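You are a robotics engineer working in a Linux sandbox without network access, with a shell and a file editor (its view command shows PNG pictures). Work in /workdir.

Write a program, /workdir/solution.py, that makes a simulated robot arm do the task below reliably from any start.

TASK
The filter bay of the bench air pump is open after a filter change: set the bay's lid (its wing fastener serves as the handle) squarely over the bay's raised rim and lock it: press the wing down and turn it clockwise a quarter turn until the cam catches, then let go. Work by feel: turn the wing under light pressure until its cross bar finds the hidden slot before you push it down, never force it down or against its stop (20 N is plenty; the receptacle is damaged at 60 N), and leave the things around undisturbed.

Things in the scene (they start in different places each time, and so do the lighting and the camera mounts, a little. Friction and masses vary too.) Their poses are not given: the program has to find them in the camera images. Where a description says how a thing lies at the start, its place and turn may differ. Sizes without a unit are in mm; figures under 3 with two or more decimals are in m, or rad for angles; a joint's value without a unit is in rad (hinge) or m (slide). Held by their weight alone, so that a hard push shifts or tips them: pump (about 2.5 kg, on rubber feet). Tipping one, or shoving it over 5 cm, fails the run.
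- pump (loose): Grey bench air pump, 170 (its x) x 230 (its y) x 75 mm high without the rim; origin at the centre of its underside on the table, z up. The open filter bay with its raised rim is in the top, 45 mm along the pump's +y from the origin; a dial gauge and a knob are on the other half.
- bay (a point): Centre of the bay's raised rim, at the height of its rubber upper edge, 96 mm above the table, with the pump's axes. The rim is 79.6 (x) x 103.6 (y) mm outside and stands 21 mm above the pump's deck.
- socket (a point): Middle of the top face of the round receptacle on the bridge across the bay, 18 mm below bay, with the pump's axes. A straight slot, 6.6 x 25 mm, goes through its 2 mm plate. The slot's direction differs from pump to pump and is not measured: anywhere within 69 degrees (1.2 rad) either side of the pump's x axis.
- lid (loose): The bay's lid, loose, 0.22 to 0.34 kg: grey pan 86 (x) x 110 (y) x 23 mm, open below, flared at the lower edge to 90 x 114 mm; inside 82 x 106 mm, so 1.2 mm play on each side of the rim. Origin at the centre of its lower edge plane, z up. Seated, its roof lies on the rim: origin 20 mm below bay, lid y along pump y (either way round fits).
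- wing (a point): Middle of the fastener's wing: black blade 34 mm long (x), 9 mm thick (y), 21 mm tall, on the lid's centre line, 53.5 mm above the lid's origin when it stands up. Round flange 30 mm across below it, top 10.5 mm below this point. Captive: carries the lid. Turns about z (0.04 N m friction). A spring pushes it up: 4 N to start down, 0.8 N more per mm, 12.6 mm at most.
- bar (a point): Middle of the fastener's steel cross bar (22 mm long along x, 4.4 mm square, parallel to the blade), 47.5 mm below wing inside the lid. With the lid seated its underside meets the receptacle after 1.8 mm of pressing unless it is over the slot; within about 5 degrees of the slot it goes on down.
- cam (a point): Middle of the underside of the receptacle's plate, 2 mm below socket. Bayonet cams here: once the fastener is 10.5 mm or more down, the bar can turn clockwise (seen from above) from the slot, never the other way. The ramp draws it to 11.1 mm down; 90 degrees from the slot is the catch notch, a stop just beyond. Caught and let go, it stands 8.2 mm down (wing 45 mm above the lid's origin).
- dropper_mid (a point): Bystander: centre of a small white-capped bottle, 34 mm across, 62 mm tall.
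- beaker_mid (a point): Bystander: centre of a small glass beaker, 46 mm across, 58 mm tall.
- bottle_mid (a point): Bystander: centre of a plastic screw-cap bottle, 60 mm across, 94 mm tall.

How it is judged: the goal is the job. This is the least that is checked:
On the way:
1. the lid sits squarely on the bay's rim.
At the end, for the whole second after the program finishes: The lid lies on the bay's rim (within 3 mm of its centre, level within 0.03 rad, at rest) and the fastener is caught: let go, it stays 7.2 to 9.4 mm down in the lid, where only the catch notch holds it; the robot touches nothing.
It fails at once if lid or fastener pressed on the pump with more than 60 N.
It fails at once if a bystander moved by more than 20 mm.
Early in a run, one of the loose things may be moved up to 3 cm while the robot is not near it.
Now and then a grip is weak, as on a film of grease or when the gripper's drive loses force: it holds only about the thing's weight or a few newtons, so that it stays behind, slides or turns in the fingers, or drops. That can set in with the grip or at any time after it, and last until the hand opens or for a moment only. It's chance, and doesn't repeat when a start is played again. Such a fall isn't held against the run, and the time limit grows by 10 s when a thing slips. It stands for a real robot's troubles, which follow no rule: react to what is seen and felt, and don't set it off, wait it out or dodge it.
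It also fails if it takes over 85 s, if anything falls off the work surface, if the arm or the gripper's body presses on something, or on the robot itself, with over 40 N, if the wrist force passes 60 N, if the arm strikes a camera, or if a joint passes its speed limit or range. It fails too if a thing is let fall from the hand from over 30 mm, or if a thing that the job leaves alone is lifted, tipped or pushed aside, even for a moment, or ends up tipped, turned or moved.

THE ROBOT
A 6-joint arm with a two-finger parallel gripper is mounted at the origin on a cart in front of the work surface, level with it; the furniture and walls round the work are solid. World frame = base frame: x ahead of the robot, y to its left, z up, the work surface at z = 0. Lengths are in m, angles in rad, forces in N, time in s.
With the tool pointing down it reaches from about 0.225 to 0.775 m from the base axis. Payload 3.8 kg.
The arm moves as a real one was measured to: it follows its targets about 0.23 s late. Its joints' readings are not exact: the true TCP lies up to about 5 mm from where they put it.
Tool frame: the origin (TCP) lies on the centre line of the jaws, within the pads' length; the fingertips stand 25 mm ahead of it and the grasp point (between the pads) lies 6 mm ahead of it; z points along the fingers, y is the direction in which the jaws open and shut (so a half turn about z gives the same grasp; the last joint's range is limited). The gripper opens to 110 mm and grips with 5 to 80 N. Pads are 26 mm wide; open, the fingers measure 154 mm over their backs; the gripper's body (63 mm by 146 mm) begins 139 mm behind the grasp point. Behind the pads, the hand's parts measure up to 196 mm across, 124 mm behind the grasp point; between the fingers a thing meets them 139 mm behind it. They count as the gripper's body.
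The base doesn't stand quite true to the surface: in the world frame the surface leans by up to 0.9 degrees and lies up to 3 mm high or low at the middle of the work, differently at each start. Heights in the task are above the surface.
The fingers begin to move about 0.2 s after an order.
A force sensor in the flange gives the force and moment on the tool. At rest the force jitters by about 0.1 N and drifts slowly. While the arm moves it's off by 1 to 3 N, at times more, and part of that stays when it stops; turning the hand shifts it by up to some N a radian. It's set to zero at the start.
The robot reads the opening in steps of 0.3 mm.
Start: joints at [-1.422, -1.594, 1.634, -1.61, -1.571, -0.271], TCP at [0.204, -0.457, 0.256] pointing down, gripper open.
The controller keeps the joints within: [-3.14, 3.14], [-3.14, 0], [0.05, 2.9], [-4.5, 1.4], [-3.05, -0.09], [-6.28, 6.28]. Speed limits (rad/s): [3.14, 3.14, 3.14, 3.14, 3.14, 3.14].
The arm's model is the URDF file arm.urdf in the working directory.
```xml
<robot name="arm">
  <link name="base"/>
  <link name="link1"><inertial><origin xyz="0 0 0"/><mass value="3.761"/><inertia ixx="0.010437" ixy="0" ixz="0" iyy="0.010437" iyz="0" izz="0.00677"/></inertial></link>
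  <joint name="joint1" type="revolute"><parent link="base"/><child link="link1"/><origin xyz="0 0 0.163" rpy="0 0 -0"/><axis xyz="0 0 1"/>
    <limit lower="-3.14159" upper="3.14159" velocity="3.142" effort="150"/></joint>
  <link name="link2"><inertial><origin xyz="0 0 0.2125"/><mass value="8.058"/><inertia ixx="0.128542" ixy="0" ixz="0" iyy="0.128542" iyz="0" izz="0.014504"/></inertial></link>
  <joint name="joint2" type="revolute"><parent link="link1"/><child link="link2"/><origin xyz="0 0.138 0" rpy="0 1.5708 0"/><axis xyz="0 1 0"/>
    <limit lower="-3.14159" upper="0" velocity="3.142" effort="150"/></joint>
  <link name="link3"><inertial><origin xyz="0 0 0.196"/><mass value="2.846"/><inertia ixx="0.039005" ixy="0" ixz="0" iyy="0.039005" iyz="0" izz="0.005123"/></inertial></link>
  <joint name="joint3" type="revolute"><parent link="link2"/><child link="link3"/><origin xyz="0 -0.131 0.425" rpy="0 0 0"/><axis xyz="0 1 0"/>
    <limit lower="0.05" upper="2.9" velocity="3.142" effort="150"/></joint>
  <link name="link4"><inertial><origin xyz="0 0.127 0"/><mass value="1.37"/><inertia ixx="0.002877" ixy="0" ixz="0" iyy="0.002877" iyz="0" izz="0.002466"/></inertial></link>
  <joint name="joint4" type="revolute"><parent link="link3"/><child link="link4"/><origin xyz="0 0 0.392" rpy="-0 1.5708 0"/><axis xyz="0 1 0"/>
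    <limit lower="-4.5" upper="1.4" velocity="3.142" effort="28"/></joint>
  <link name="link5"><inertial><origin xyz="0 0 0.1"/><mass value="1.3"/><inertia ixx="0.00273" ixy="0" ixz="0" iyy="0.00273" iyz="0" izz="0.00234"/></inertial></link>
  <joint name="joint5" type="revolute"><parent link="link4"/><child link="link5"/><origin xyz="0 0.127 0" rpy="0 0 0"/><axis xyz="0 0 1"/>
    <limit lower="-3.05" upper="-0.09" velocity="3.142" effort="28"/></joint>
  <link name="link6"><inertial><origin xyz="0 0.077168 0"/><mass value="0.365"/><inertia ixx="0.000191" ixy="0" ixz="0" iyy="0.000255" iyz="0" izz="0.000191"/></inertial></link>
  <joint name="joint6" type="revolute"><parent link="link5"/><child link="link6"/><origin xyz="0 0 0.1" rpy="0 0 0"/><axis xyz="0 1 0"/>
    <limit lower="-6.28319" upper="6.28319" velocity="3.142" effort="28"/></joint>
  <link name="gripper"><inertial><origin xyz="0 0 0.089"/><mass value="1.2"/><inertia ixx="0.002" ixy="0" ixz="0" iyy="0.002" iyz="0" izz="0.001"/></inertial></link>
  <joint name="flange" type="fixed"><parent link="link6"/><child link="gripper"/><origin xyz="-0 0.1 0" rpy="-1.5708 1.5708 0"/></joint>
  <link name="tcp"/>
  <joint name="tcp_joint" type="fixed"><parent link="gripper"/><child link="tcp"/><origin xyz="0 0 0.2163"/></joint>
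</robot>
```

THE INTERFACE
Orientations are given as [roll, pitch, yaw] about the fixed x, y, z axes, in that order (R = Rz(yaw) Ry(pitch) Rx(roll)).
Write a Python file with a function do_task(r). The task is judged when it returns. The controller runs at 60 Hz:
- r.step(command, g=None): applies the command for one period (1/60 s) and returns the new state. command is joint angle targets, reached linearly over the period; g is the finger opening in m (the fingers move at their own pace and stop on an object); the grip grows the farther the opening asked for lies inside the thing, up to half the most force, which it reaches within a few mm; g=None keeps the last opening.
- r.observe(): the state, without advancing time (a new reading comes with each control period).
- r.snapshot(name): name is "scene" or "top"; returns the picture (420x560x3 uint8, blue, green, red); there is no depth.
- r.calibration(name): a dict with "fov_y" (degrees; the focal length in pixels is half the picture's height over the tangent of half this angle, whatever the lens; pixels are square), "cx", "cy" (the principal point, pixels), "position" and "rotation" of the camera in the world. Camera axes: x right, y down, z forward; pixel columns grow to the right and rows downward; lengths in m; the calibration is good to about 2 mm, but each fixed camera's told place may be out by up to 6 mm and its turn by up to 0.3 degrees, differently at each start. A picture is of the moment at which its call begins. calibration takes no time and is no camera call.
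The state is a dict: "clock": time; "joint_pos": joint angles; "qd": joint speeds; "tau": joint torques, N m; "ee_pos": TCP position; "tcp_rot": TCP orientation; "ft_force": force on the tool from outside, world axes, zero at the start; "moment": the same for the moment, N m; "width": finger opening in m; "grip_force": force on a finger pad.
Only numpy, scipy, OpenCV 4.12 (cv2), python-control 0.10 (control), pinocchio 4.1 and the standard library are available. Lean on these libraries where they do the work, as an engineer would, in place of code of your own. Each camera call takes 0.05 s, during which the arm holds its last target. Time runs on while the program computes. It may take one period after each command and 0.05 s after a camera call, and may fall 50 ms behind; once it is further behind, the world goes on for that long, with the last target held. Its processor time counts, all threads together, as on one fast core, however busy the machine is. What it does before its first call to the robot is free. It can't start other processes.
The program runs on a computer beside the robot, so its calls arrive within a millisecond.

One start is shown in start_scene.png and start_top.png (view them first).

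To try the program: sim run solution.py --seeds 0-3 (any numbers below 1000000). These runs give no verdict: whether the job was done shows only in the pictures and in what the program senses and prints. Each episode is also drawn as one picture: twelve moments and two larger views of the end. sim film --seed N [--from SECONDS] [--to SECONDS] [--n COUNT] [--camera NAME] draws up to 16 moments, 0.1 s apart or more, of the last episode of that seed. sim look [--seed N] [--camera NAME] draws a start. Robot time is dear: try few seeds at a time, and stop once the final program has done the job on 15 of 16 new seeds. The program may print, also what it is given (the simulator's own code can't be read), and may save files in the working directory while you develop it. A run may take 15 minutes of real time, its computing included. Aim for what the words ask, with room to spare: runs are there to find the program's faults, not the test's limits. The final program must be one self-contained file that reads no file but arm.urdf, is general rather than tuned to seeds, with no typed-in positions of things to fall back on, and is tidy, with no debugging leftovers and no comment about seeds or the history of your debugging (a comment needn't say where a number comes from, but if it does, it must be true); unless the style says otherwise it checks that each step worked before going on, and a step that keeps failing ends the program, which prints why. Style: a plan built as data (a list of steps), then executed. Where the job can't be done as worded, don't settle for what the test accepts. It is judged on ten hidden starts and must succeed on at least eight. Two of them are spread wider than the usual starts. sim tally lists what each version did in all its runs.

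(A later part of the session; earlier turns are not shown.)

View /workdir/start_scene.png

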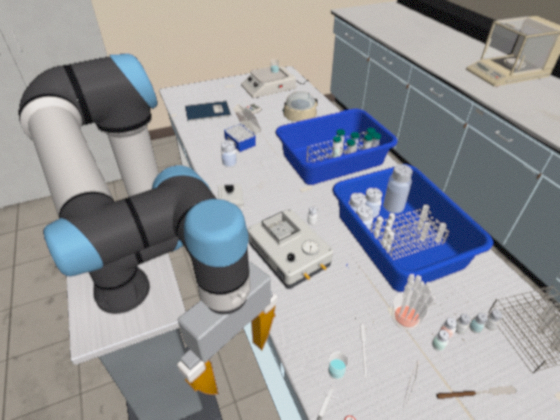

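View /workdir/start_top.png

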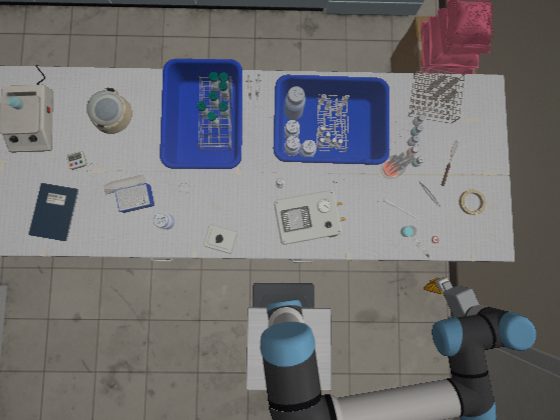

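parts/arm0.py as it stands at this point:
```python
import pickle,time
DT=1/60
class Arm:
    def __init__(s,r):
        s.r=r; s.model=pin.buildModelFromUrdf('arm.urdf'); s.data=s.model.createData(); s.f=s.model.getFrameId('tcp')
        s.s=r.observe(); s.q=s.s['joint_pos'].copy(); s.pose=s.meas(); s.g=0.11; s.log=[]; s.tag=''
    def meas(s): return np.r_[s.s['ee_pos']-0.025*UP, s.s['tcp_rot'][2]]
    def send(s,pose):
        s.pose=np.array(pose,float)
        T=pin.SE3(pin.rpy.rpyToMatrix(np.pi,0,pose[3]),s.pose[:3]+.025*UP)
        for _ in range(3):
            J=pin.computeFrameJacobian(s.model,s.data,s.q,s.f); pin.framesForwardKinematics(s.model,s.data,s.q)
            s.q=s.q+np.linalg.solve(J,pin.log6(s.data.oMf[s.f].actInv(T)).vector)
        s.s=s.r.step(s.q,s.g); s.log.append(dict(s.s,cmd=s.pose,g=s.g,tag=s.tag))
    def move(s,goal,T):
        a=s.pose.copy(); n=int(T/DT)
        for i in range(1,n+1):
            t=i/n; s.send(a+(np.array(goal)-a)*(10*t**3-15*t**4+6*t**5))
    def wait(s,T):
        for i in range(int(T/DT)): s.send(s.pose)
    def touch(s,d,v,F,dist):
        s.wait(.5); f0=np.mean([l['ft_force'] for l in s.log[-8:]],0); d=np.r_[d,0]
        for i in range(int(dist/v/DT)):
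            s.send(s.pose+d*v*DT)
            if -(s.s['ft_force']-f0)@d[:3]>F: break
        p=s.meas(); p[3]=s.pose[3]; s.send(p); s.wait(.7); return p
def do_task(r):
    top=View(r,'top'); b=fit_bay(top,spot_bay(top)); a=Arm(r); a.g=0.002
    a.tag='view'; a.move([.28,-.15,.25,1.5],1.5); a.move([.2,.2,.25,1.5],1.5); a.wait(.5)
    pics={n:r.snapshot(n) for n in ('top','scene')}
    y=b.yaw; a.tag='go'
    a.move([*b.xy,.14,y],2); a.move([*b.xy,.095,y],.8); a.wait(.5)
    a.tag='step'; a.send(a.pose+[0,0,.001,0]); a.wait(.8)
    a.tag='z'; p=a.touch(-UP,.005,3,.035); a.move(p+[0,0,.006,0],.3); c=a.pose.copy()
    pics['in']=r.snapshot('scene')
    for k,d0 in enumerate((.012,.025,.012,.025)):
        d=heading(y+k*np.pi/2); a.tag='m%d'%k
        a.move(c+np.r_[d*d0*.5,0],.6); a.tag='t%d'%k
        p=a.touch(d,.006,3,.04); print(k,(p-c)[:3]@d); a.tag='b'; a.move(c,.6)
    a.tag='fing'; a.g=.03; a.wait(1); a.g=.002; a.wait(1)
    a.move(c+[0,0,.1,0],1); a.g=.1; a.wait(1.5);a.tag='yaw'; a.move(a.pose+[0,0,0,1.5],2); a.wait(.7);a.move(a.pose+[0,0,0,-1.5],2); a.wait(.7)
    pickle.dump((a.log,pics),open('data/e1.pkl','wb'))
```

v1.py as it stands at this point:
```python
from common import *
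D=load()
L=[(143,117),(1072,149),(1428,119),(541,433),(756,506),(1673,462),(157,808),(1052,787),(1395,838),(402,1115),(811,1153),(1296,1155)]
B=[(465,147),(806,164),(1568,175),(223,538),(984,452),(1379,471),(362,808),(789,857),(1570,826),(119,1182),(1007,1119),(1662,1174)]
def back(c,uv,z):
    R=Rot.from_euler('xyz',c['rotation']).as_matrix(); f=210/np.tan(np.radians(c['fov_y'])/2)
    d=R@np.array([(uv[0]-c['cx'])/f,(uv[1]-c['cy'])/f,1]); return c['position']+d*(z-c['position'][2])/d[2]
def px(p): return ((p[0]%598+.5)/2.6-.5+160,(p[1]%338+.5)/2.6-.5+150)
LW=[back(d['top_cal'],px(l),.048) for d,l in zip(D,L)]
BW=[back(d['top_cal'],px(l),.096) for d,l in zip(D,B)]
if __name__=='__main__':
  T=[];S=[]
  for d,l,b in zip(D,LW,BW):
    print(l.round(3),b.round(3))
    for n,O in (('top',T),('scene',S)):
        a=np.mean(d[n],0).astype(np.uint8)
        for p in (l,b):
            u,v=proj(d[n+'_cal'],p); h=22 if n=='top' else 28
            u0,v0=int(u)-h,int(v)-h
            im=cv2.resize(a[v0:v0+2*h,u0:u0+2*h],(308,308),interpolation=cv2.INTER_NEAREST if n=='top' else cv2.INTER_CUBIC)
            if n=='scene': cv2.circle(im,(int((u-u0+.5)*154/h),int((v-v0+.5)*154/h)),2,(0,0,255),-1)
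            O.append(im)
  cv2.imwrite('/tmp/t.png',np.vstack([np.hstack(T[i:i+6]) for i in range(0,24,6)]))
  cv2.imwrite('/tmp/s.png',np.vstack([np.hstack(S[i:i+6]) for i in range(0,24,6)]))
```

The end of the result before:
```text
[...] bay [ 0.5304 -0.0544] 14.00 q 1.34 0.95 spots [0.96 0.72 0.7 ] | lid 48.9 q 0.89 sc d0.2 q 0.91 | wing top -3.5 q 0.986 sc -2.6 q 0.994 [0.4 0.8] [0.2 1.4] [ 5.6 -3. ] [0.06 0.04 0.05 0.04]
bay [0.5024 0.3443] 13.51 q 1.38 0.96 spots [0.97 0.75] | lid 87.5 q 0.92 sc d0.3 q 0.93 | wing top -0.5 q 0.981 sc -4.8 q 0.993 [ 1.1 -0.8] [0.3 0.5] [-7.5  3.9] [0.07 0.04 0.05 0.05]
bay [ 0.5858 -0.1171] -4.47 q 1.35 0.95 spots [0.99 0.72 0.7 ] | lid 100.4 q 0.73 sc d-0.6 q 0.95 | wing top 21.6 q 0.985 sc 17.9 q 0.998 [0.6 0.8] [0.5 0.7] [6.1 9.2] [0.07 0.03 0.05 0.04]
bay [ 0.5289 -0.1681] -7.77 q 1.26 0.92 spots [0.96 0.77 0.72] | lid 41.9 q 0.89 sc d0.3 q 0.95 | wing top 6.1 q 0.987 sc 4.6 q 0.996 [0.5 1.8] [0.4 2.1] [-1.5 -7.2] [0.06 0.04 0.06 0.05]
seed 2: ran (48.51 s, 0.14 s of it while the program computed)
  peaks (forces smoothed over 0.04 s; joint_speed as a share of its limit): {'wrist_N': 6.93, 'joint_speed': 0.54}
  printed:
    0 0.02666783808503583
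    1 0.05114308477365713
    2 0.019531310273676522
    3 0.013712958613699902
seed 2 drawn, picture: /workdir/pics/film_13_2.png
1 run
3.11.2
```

```bash
cd /workdir; cat > pl.py <<'E'
import pickle,sys,numpy as np,matplotlib; matplotlib.use('Agg'); import matplotlib.pyplot as P
def plot(L,t0=0,t1=999):
    L=[l for l in L if t0<=l['clock']<=t1]
    g=lambda k:np.array([l[k] for l in L]); t=g('clock')
    f,ax=P.subplots(6,1,figsize=(18,14),sharex=True)
    ee=g('ee_pos')-[0,0,.025]; c=g('cmd')
    ax[0].plot(t,g('ft_force'));ax[0].set_ylabel('F')
    ax[1].plot(t,g('moment'));ax[1].set_ylabel('M')
    ax[2].plot(t,1e3*(ee-ee[-1])[:,:2]);ax[2].plot(t,1e3*(c[:,:3]-ee[-1])[:,:2],':');ax[2].set_ylabel('xy')
    ax[3].plot(t,1e3*ee[:,2]);ax[3].plot(t,1e3*c[:,2],':');ax[3].set_ylabel('z')
    ax[4].plot(t,np.degrees(c[:,3]+(g('tcp_rot')[:,2]-c[:,3]+np.pi)%(2*np.pi)-np.pi));ax[4].plot(t,np.degrees(c[:,3]),':');ax[4].set_ylabel('yaw')
    ax[5].plot(t,np.minimum(g('width')*1e3,60));ax[5].plot(t,np.minimum(g('g')*1e3,60),':');ax[5].plot(t,g('grip_force'))
    for i in range(1,len(L)):
        if L[i]['tag']!=L[i-1]['tag']:
            ax[0].text(t[i],ax[0].get_ylim()[1],L[i]['tag'],rotation=25)
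            for a in ax:a.axvline(t[i],c='k',lw=.4)
    for a in ax:a.grid(alpha=.4)
    P.tight_layout();P.savefig('/tmp/p.png',dpi=95)
if __name__=='__main__':
    L=pickle.load(open(sys.argv[1],'rb'))[0]; plot(L,*map(float,sys.argv[2:]))
E
python3 pl.py data/e1.pkl 6 42; cp /tmp/p.png /tmp/p1.png;  python3 pl.py data/e1.pkl; python3 -c "
import pickle,cv2,numpy as np
p=pickle.load(open('data/e1.pkl','rb'))[1]
cv2.imwrite('/tmp/s.png',np.vstack([np.hstack([p['top'],p['scene']]),cv2.resize(p['in'][130:290,200:420],(1120,815),interpolation=cv2.INTER_CUBIC)]))"
```

View /tmp/p1.png

View /tmp/p.png

View /tmp/s.png

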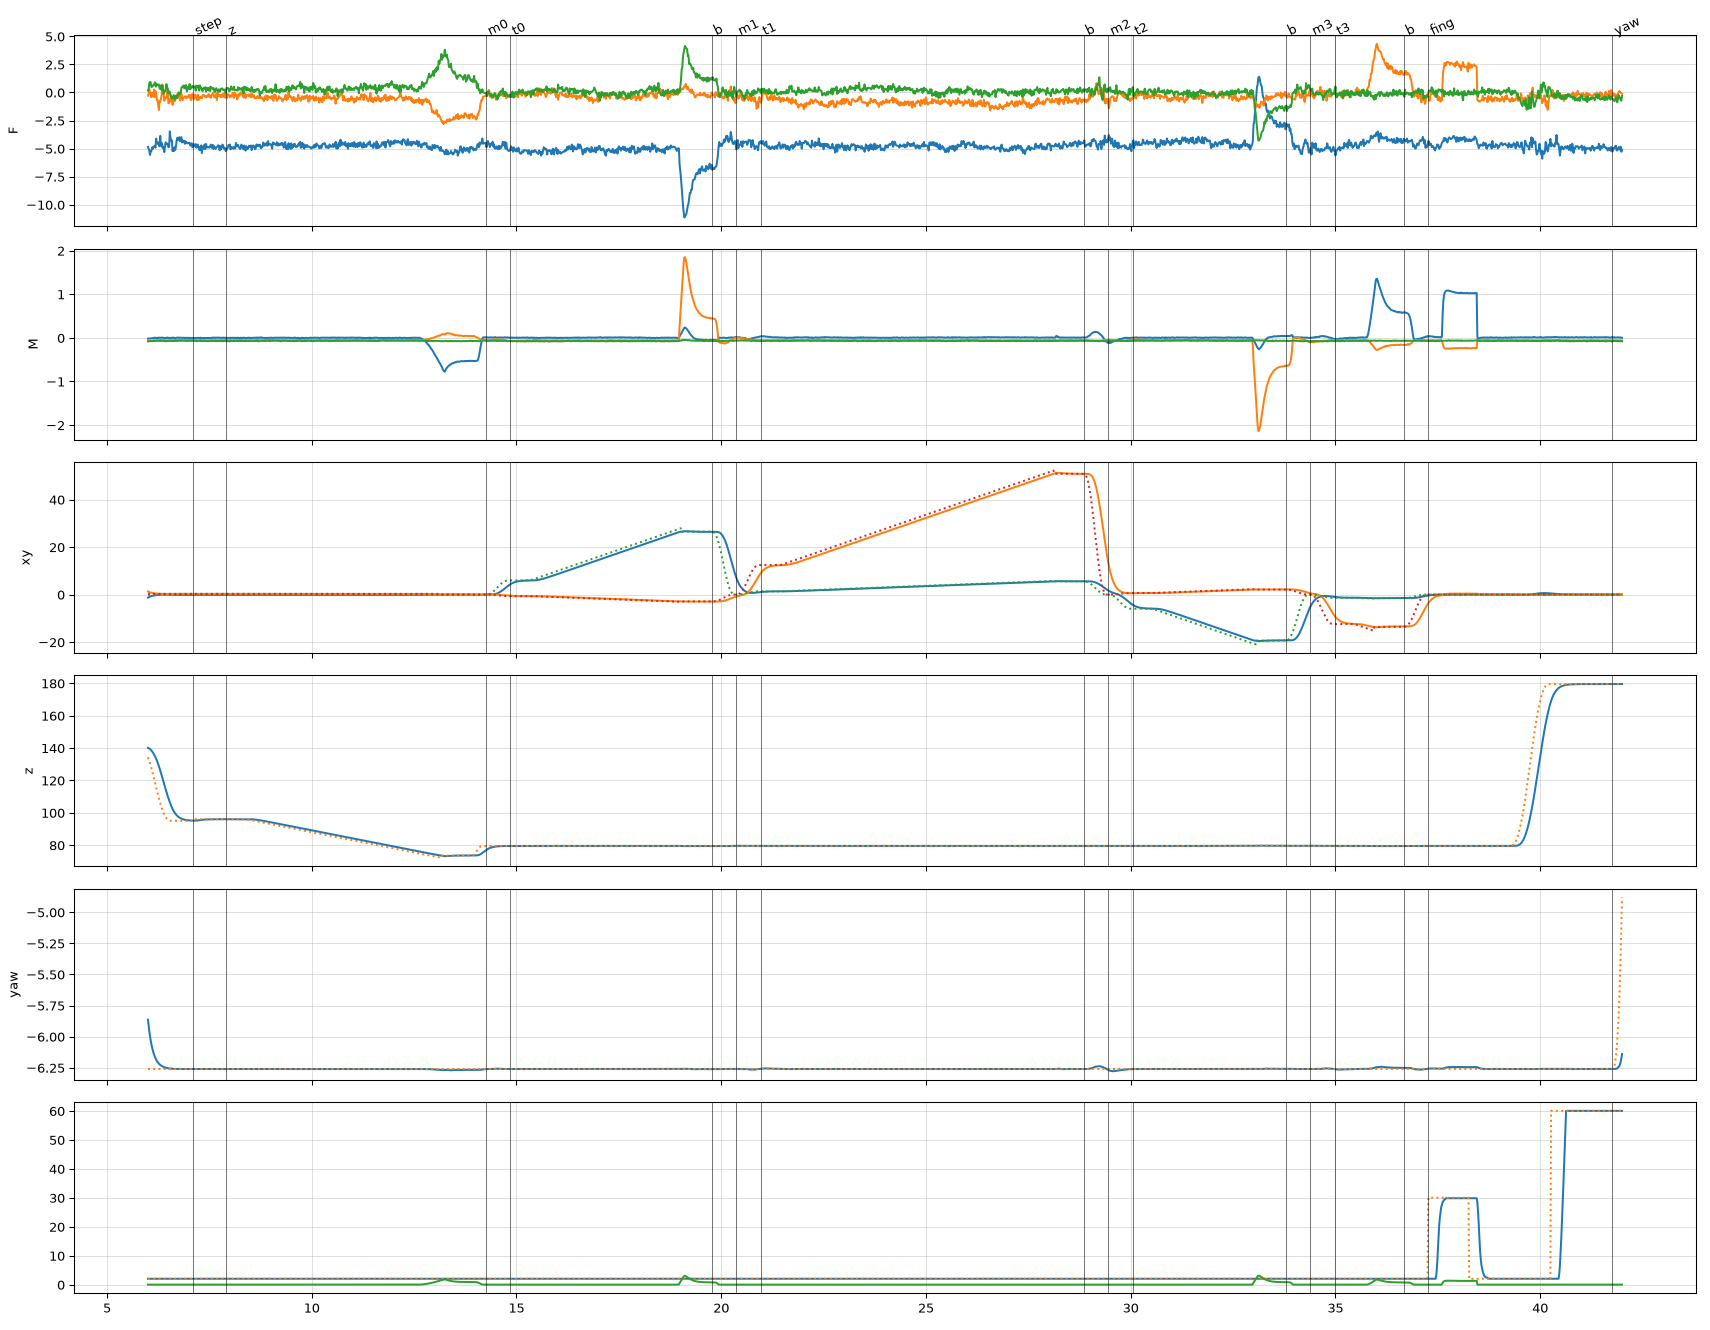

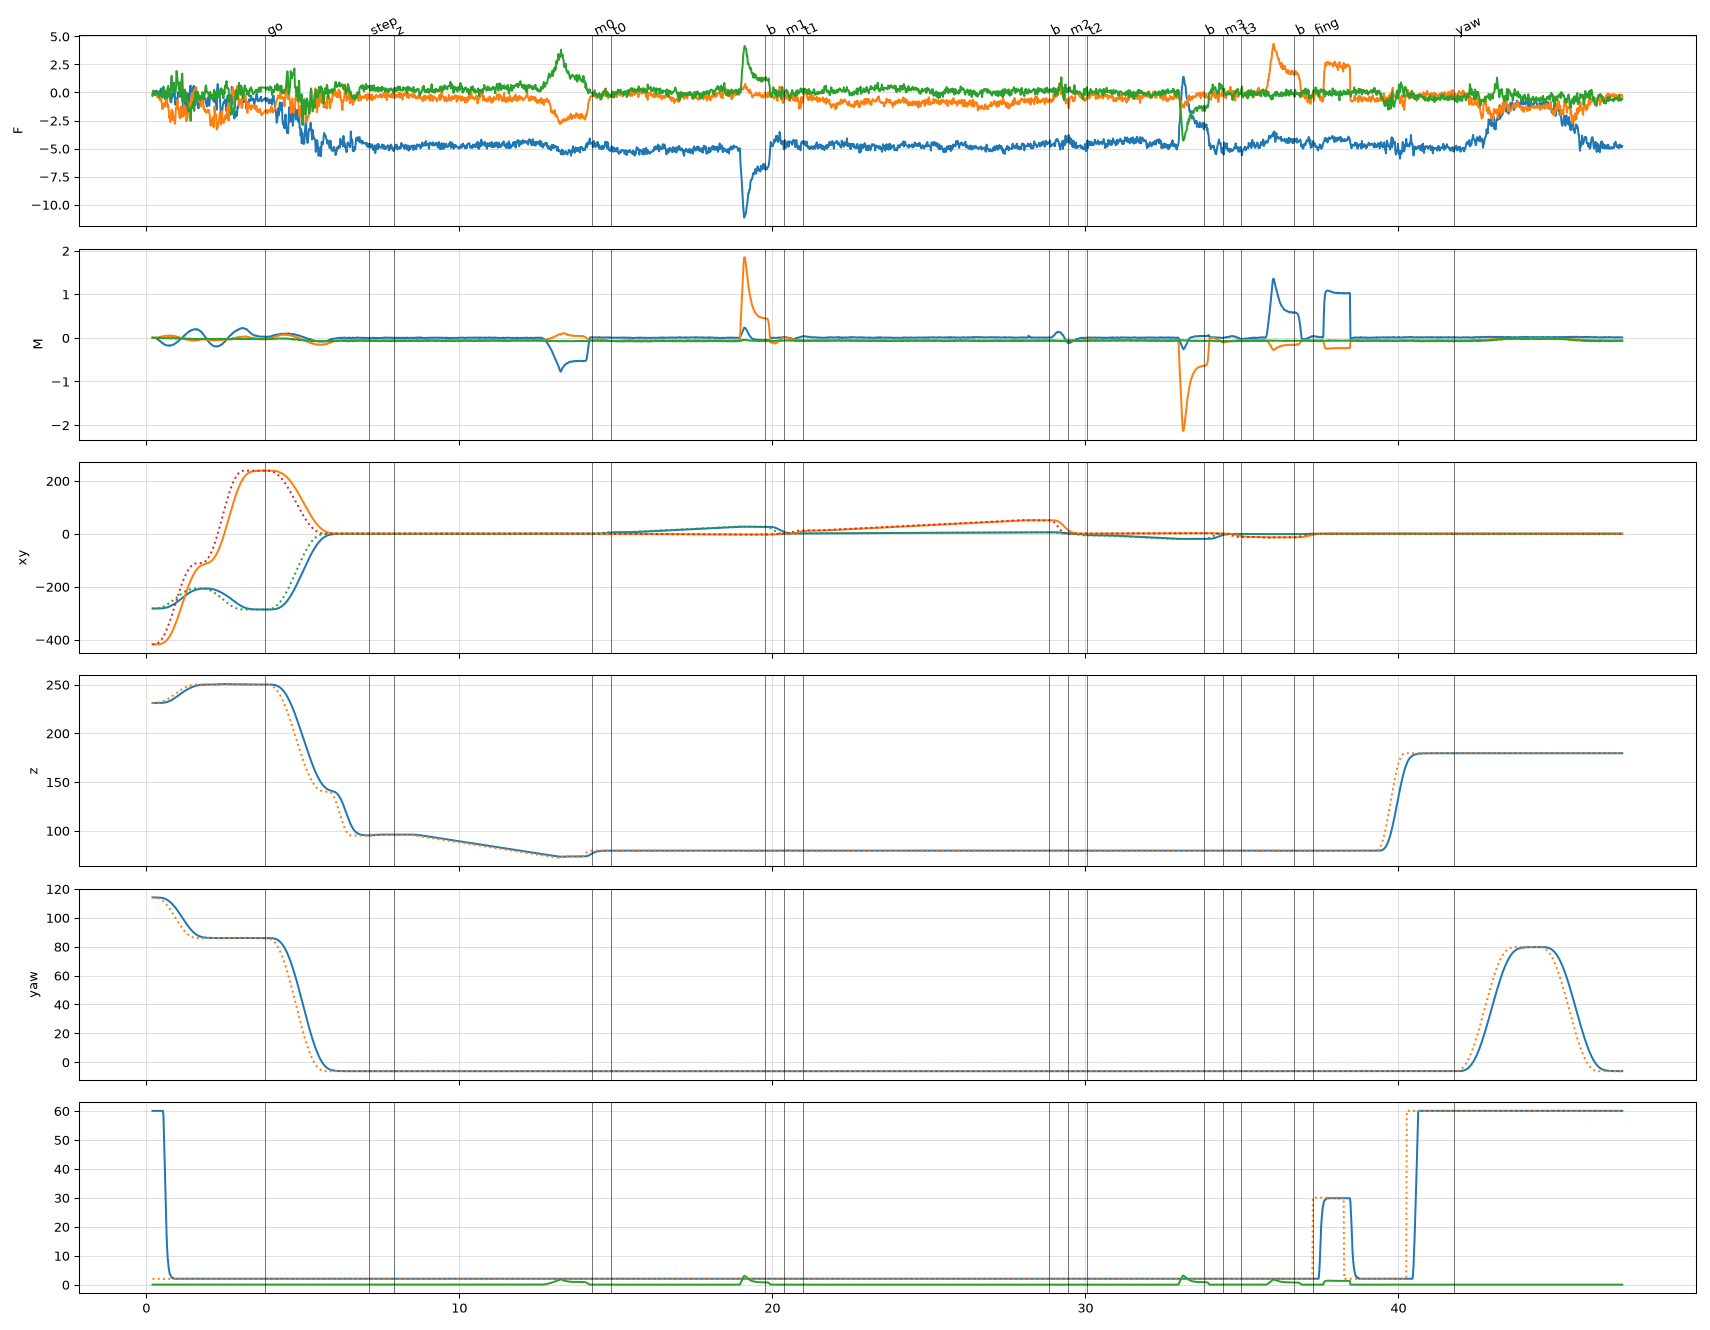

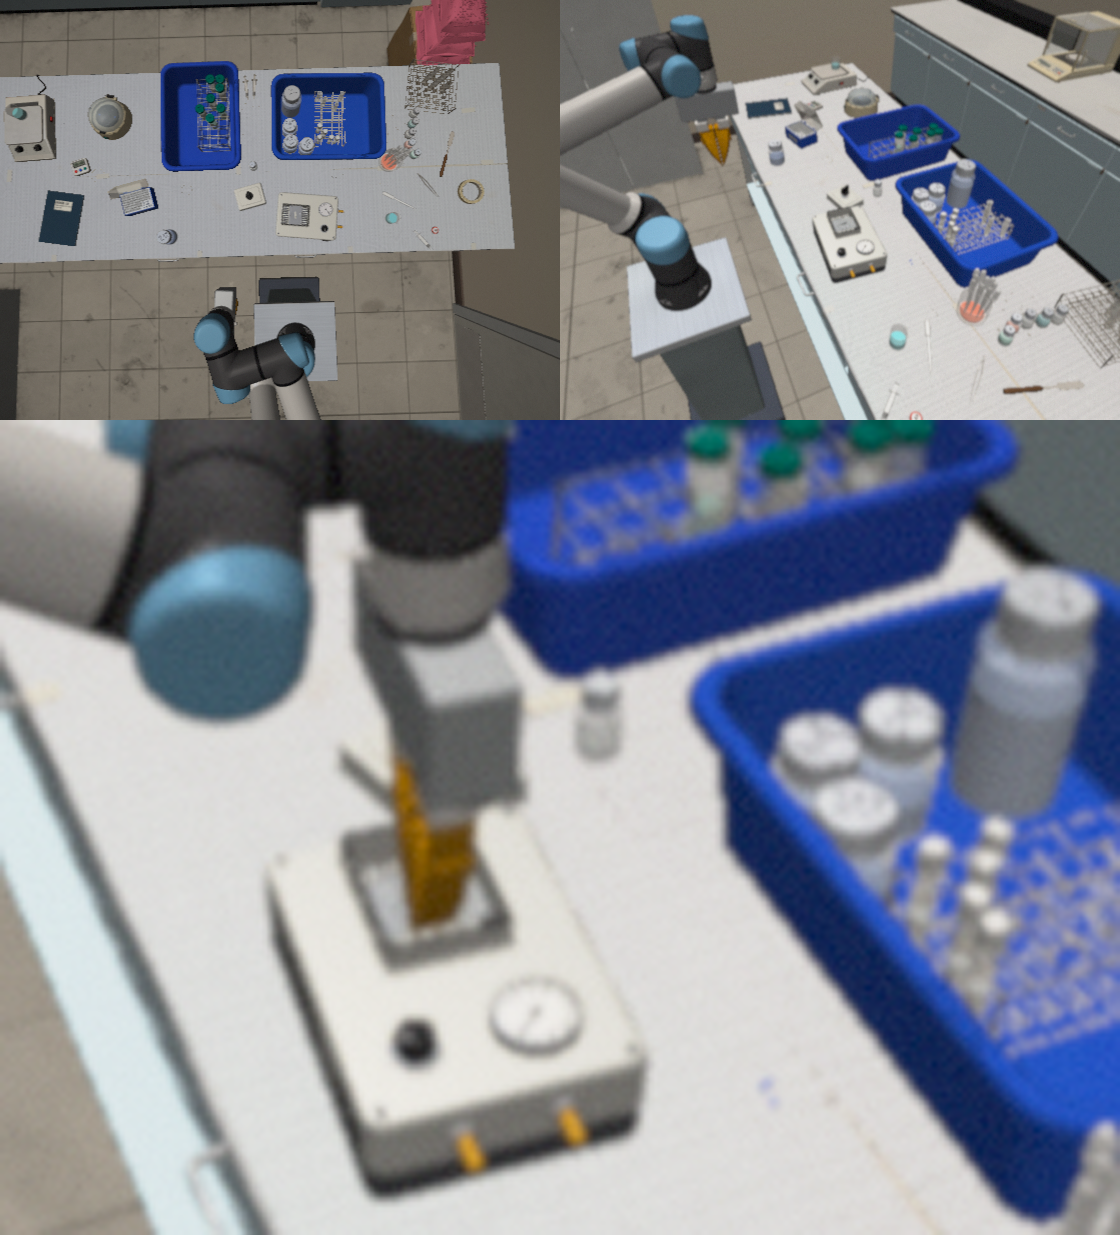

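```bash
cd /workdir; python3 - <<'E'
import pickle,numpy as np
from scipy.optimize import least_squares
from scipy.signal import lfilter
L,p=pickle.load(open('data/e1.pkl','rb'))
g=lambda k:np.array([l[k] for l in L]); t=g('clock');ee=g('ee_pos')-[0,0,.025];c=g('cmd');tag=g('tag')
i=np.where(tag=='step')[0][0]; print(((ee[i-1:i+35,2]-ee[i-1,2])*1e3).round(2))
m=(t>39)&(t<41.5)
def sim(x,u):
    u=np.interp(np.arange(len(u))-x[0]*60,np.arange(len(u)),u)-u[0]
    for T in x[1:]:
        a=np.exp(-1/60/abs(T)); u=lfilter([1-a],[1,-a],u)
    return u
f=least_squares(lambda x:sim(x,c[m,2])-(ee[m,2]-ee[m,2][0]),[.05,.12,.05]);print(f.x,abs(f.fun).max())
for tg,ax in (('t0',0),('t3',1),('z',2)):
    j=np.where(tag==tg)[0][-62:-30]
    print(tg);print(np.c_[ee[j,ax]*1e3,c[j,ax]*1e3,g('ft_force')[j],g('moment')[j],g('grip_force')[j]].round(2)[::2])
j=np.where(tag=='fing')[0][:40];print((g('width')[j]*1e3).round(1))
print((g('width')[:45]*1e3).round(1))
m=tag=='yaw';print(g('moment')[m][::20].round(3), g('ft_force')[m][::20].round(1))
E
```

```text
[ 0.   -0.02 -0.02 -0.04 -0.04 -0.03  0.01  0.07  0.13  0.19  0.26  0.32
  0.38  0.43  0.48  0.53  0.57  0.61  0.64  0.67  0.69  0.71  0.73  0.74
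  0.76  0.77  0.79  0.79  0.8   0.81  0.82  0.82  0.83  0.84  0.83  0.84]
[0.06270933 0.11671538 0.06312467] 1.4126354807561525e-05
t0
[[ 5.1125e+02  5.1260e+02 -4.8700e+00 -8.0000e-02 -7.0000e-02  0.0000e+00
  -6.0000e-02 -8.0000e-02  0.0000e+00]
 [ 5.1145e+02  5.1280e+02 -4.7200e+00 -2.3000e-01  1.1000e-01  0.0000e+00
  -6.0000e-02 -7.0000e-02  0.0000e+00]
 [ 5.1166e+02  5.1300e+02 -4.9000e+00 -1.4000e-01  1.7000e-01  0.0000e+00
  -7.0000e-02 -8.0000e-02  0.0000e+00]
 [ 5.1185e+02  5.1320e+02 -4.8200e+00 -2.3000e-01  2.5000e-01  0.0000e+00
  -6.0000e-02 -8.0000e-02  0.0000e+00]
 [ 5.1205e+02  5.1340e+02 -4.8600e+00 -0.0000e+00  1.8000e-01  0.0000e+00
  -6.0000e-02 -7.0000e-02  0.0000e+00]
 [ 5.1225e+02  5.1359e+02 -5.0800e+00 -4.0000e-02 -7.0000e-02  0.0000e+00
  -6.0000e-02 -8.0000e-02  0.0000e+00]
 [ 5.1245e+02  5.1379e+02 -5.0200e+00 -2.3000e-01  2.9000e-01 -0.0000e+00
  -6.0000e-02 -8.0000e-02  0.0000e+00]
 [ 5.1265e+02  5.1399e+02 -4.9800e+00  2.8000e-01 -4.0000e-02  1.0000e-02
  -4.0000e-02 -7.0000e-02  4.0000e-02]
 [ 5.1279e+02  5.1419e+02 -7.0000e+00  5.0000e-02  5.3000e-01  7.0000e-02
   5.1000e-01 -6.0000e-02  9.0000e-01]
 [ 5.1287e+02  5.1439e+02 -8.4300e+00  3.1000e-01  2.0400e+00  1.2000e-01
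   9.9000e-01 -7.0000e-02  1.6200e+00]
 [ 5.1295e+02  5.1287e+02 -1.0060e+01  2.7000e-01  3.2200e+00  1.8000e-01
   1.4800e+00 -5.0000e-02  2.4000e+00]
 [ 5.1302e+02  5.1287e+02 -1.1150e+01  5.5000e-01  3.9100e+00  2.3000e-01
   1.8400e+00 -5.0000e-02  3.0100e+00]
 [ 5.1301e+02  5.1287e+02 -1.0930e+01  7.7000e-01  3.9600e+00  2.3000e-01
   1.7900e+00 -5.0000e-02  2.9200e+00]
 [ 5.1297e+02  5.1287e+02 -1.0490e+01  3.1000e-01  3.8500e+00  1.9000e-01
   1.6100e+00 -6.0000e-02  2.6200e+00]
 [ 5.1294e+02  5.1287e+02 -9.9100e+00  3.1000e-01  3.2900e+00  1.5000e-01
   1.4000e+00 -5.0000e-02  2.2900e+00]
 [ 5.1291e+02  5.1287e+02 -8.9700e+00  9.0000e-02  2.6000e+00  1.0000e-01
   1.2100e+00 -6.0000e-02  1.9700e+00]]
t3
[[-5.112e+01 -5.201e+01 -4.690e+00  7.000e-02 -0.000e+00  1.000e-02
  -6.000e-02 -7.000e-02  0.000e+00]
 [-5.121e+01 -5.220e+01 -4.380e+00 -7.000e-02 -2.000e-02  1.000e-02
  -5.000e-02 -7.000e-02  0.000e+00]
 [-5.133e+01 -5.240e+01 -4.780e+00 -2.000e-02  3.000e-02  0.000e+00
  -5.000e-02 -6.000e-02  0.000e+00]
 [-5.146e+01 -5.260e+01 -4.590e+00 -1.900e-01 -2.900e-01  1.000e-02
  -5.000e-02 -7.000e-02  0.000e+00]
 [-5.161e+01 -5.280e+01 -4.340e+00  2.500e-01 -3.400e-01  1.000e-02
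  -6.000e-02 -7.000e-02  1.000e-02]
 [-5.177e+01 -5.300e+01 -4.360e+00  4.500e-01 -2.600e-01  1.000e-01
  -6.000e-02 -6.000e-02  1.100e-01]
 [-5.189e+01 -5.320e+01 -4.340e+00  1.110e+00  2.000e-02  2.700e-01
  -9.000e-02 -7.000e-02  3.200e-01]
 [-5.201e+01 -5.340e+01 -3.860e+00  1.650e+00 -3.300e-01  4.700e-01
  -1.300e-01 -7.000e-02  5.700e-01]
 [-5.212e+01 -5.360e+01 -4.080e+00  2.130e+00 -3.000e-01  6.900e-01
  -1.600e-01 -6.000e-02  8.500e-01]
 [-5.222e+01 -5.380e+01 -3.890e+00  2.890e+00 -3.000e-01  9.300e-01
  -2.100e-01 -6.000e-02  1.160e+00]
 [-5.231e+01 -5.222e+01 -3.880e+00  3.640e+00 -2.300e-01  1.170e+00
  -2.500e-01 -6.000e-02  1.490e+00]
 [-5.239e+01 -5.222e+01 -3.590e+00  4.250e+00 -2.200e-01  1.350e+00
  -2.700e-01 -7.000e-02  1.780e+00]
 [-5.237e+01 -5.222e+01 -3.470e+00  4.030e+00 -1.000e-01  1.310e+00
  -2.700e-01 -6.000e-02  1.720e+00]
 [-5.229e+01 -5.222e+01 -4.410e+00  3.720e+00  4.000e-02  1.200e+00
  -2.500e-01 -7.000e-02  1.580e+00]
 [-5.222e+01 -5.222e+01 -3.620e+00  3.600e+00 -1.700e-01  1.110e+00
  -2.400e-01 -6.000e-02  1.460e+00]
 [-5.218e+01 -5.222e+01 -4.100e+00  3.250e+00 -2.000e-02  1.010e+00
  -2.300e-01 -7.000e-02  1.330e+00]]
z
[[ 7.350e+01  7.217e+01 -5.100e+00 -2.510e+00  3.430e+00 -6.500e-01
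   7.000e-02 -7.000e-02  1.530e+00]
 [ 7.335e+01  7.350e+01 -5.170e+00 -2.560e+00  3.220e+00 -7.200e-01
   9.000e-02 -8.000e-02  1.680e+00]
 [ 7.322e+01  7.350e+01 -5.340e+00 -2.640e+00  3.280e+00 -7.700e-01
   7.000e-02 -8.000e-02  1.810e+00]
 [ 7.319e+01  7.350e+01 -5.260e+00 -2.600e+00  3.290e+00 -7.400e-01
   9.000e-02 -7.000e-02  1.750e+00]
 [ 7.323e+01  7.350e+01 -5.520e+00 -2.450e+00  3.370e+00 -6.900e-01
   1.000e-01 -8.000e-02  1.610e+00]
 [ 7.329e+01  7.350e+01 -5.520e+00 -2.530e+00  2.880e+00 -6.500e-01
   1.000e-01 -8.000e-02  1.460e+00]
 [ 7.335e+01  7.350e+01 -5.430e+00 -2.340e+00  2.430e+00 -6.200e-01
   1.000e-01 -7.000e-02  1.340e+00]
 [ 7.340e+01  7.350e+01 -5.210e+00 -2.510e+00  2.560e+00 -6.100e-01
   9.000e-02 -8.000e-02  1.240e+00]
 [ 7.343e+01  7.350e+01 -5.380e+00 -2.420e+00  1.930e+00 -5.800e-01
   8.000e-02 -8.000e-02  1.160e+00]
 [ 7.346e+01  7.350e+01 -5.440e+00 -2.180e+00  1.710e+00 -5.800e-01
   8.000e-02 -7.000e-02  1.100e+00]
 [ 7.349e+01  7.350e+01 -5.110e+00 -2.290e+00  1.720e+00 -5.600e-01
   6.000e-02 -7.000e-02  1.050e+00]
 [ 7.351e+01  7.350e+01 -5.320e+00 -2.010e+00  1.320e+00 -5.500e-01
   6.000e-02 -8.000e-02  1.020e+00]
 [ 7.353e+01  7.350e+01 -5.640e+00 -1.910e+00  1.500e+00 -5.400e-01
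   6.000e-02 -7.000e-02  9.900e-01]
 [ 7.354e+01  7.350e+01 -5.370e+00 -2.330e+00  1.540e+00 -5.500e-01
   5.000e-02 -8.000e-02  9.700e-01]
 [ 7.356e+01  7.350e+01 -4.790e+00 -2.260e+00  1.530e+00 -5.400e-01
   5.000e-02 -8.000e-02  9.500e-01]
 [ 7.356e+01  7.350e+01 -5.020e+00 -2.200e+00  1.380e+00 -5.300e-01
   5.000e-02 -8.000e-02  9.400e-01]]
[ 2.   2.   2.   2.   2.   2.   2.   2.   2.   2.   2.   2.   3.7  6.8
 11.2 16.3 20.3 23.1 25.1 26.8 27.5 28.5 28.8 29.2 29.5 29.5 29.8 29.8
 29.8 29.8 29.8 29.8 29.8 29.8 29.8 29.8 29.8 29.8 29.8 29.8]
[110.5 110.5 110.5 110.5 110.5 110.5 110.5 110.5 110.5 110.5 110.5 110.5
 108.8 105.8 101.4  96.3  90.5  84.4  78.3  71.5  65.1  58.3  51.5  44.4
  37.6  30.5  23.7  17.3  12.9   9.5   7.5   5.8   4.7   3.7   3.4   3.1
   2.7   2.4   2.4   2.4   2.    2.    2.    2.    2. ]
[[ 0.019 -0.065 -0.072]
 [ 0.014 -0.058 -0.075]
 [ 0.015 -0.049 -0.067]
 [ 0.015 -0.048 -0.066]
 [ 0.018 -0.031 -0.044]
 [ 0.012 -0.022 -0.021]
 [ 0.01  -0.021 -0.018]
 [ 0.022 -0.018 -0.025]
 [ 0.014 -0.017 -0.027]
 [ 0.022 -0.015 -0.023]
 [ 0.017 -0.015 -0.027]
 [ 0.018 -0.031 -0.043]
 [ 0.015 -0.046 -0.059]
 [ 0.021 -0.049 -0.071]
 [ 0.01  -0.05  -0.07 ]
 [ 0.015 -0.058 -0.078]
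 [ 0.008 -0.059 -0.074]] [[-5.3 -0.4 -0.6]
 [-5.3  0.  -0.3]
 [-4.2 -0.7 -0.2]
 [-4.  -0.9 -0.4]
 [-3.3 -1.8  0.5]
 [-1.1 -0.8 -0.6]
 [-1.2 -1.3 -0. ]
 [-0.9 -1.4 -0.5]
 [-1.1 -1.4 -0.7]
 [-0.8 -1.3 -0.6]
 [-1.4 -1.  -0.4]
 [-2.8 -1.4 -0.2]
 [-3.8 -1.3 -0.8]
 [-4.8 -0.3  0.1]
 [-5.3 -1.1 -0.3]
 [-4.9 -0.4 -0.7]
 [-4.9 -0.2 -0.7]]
```

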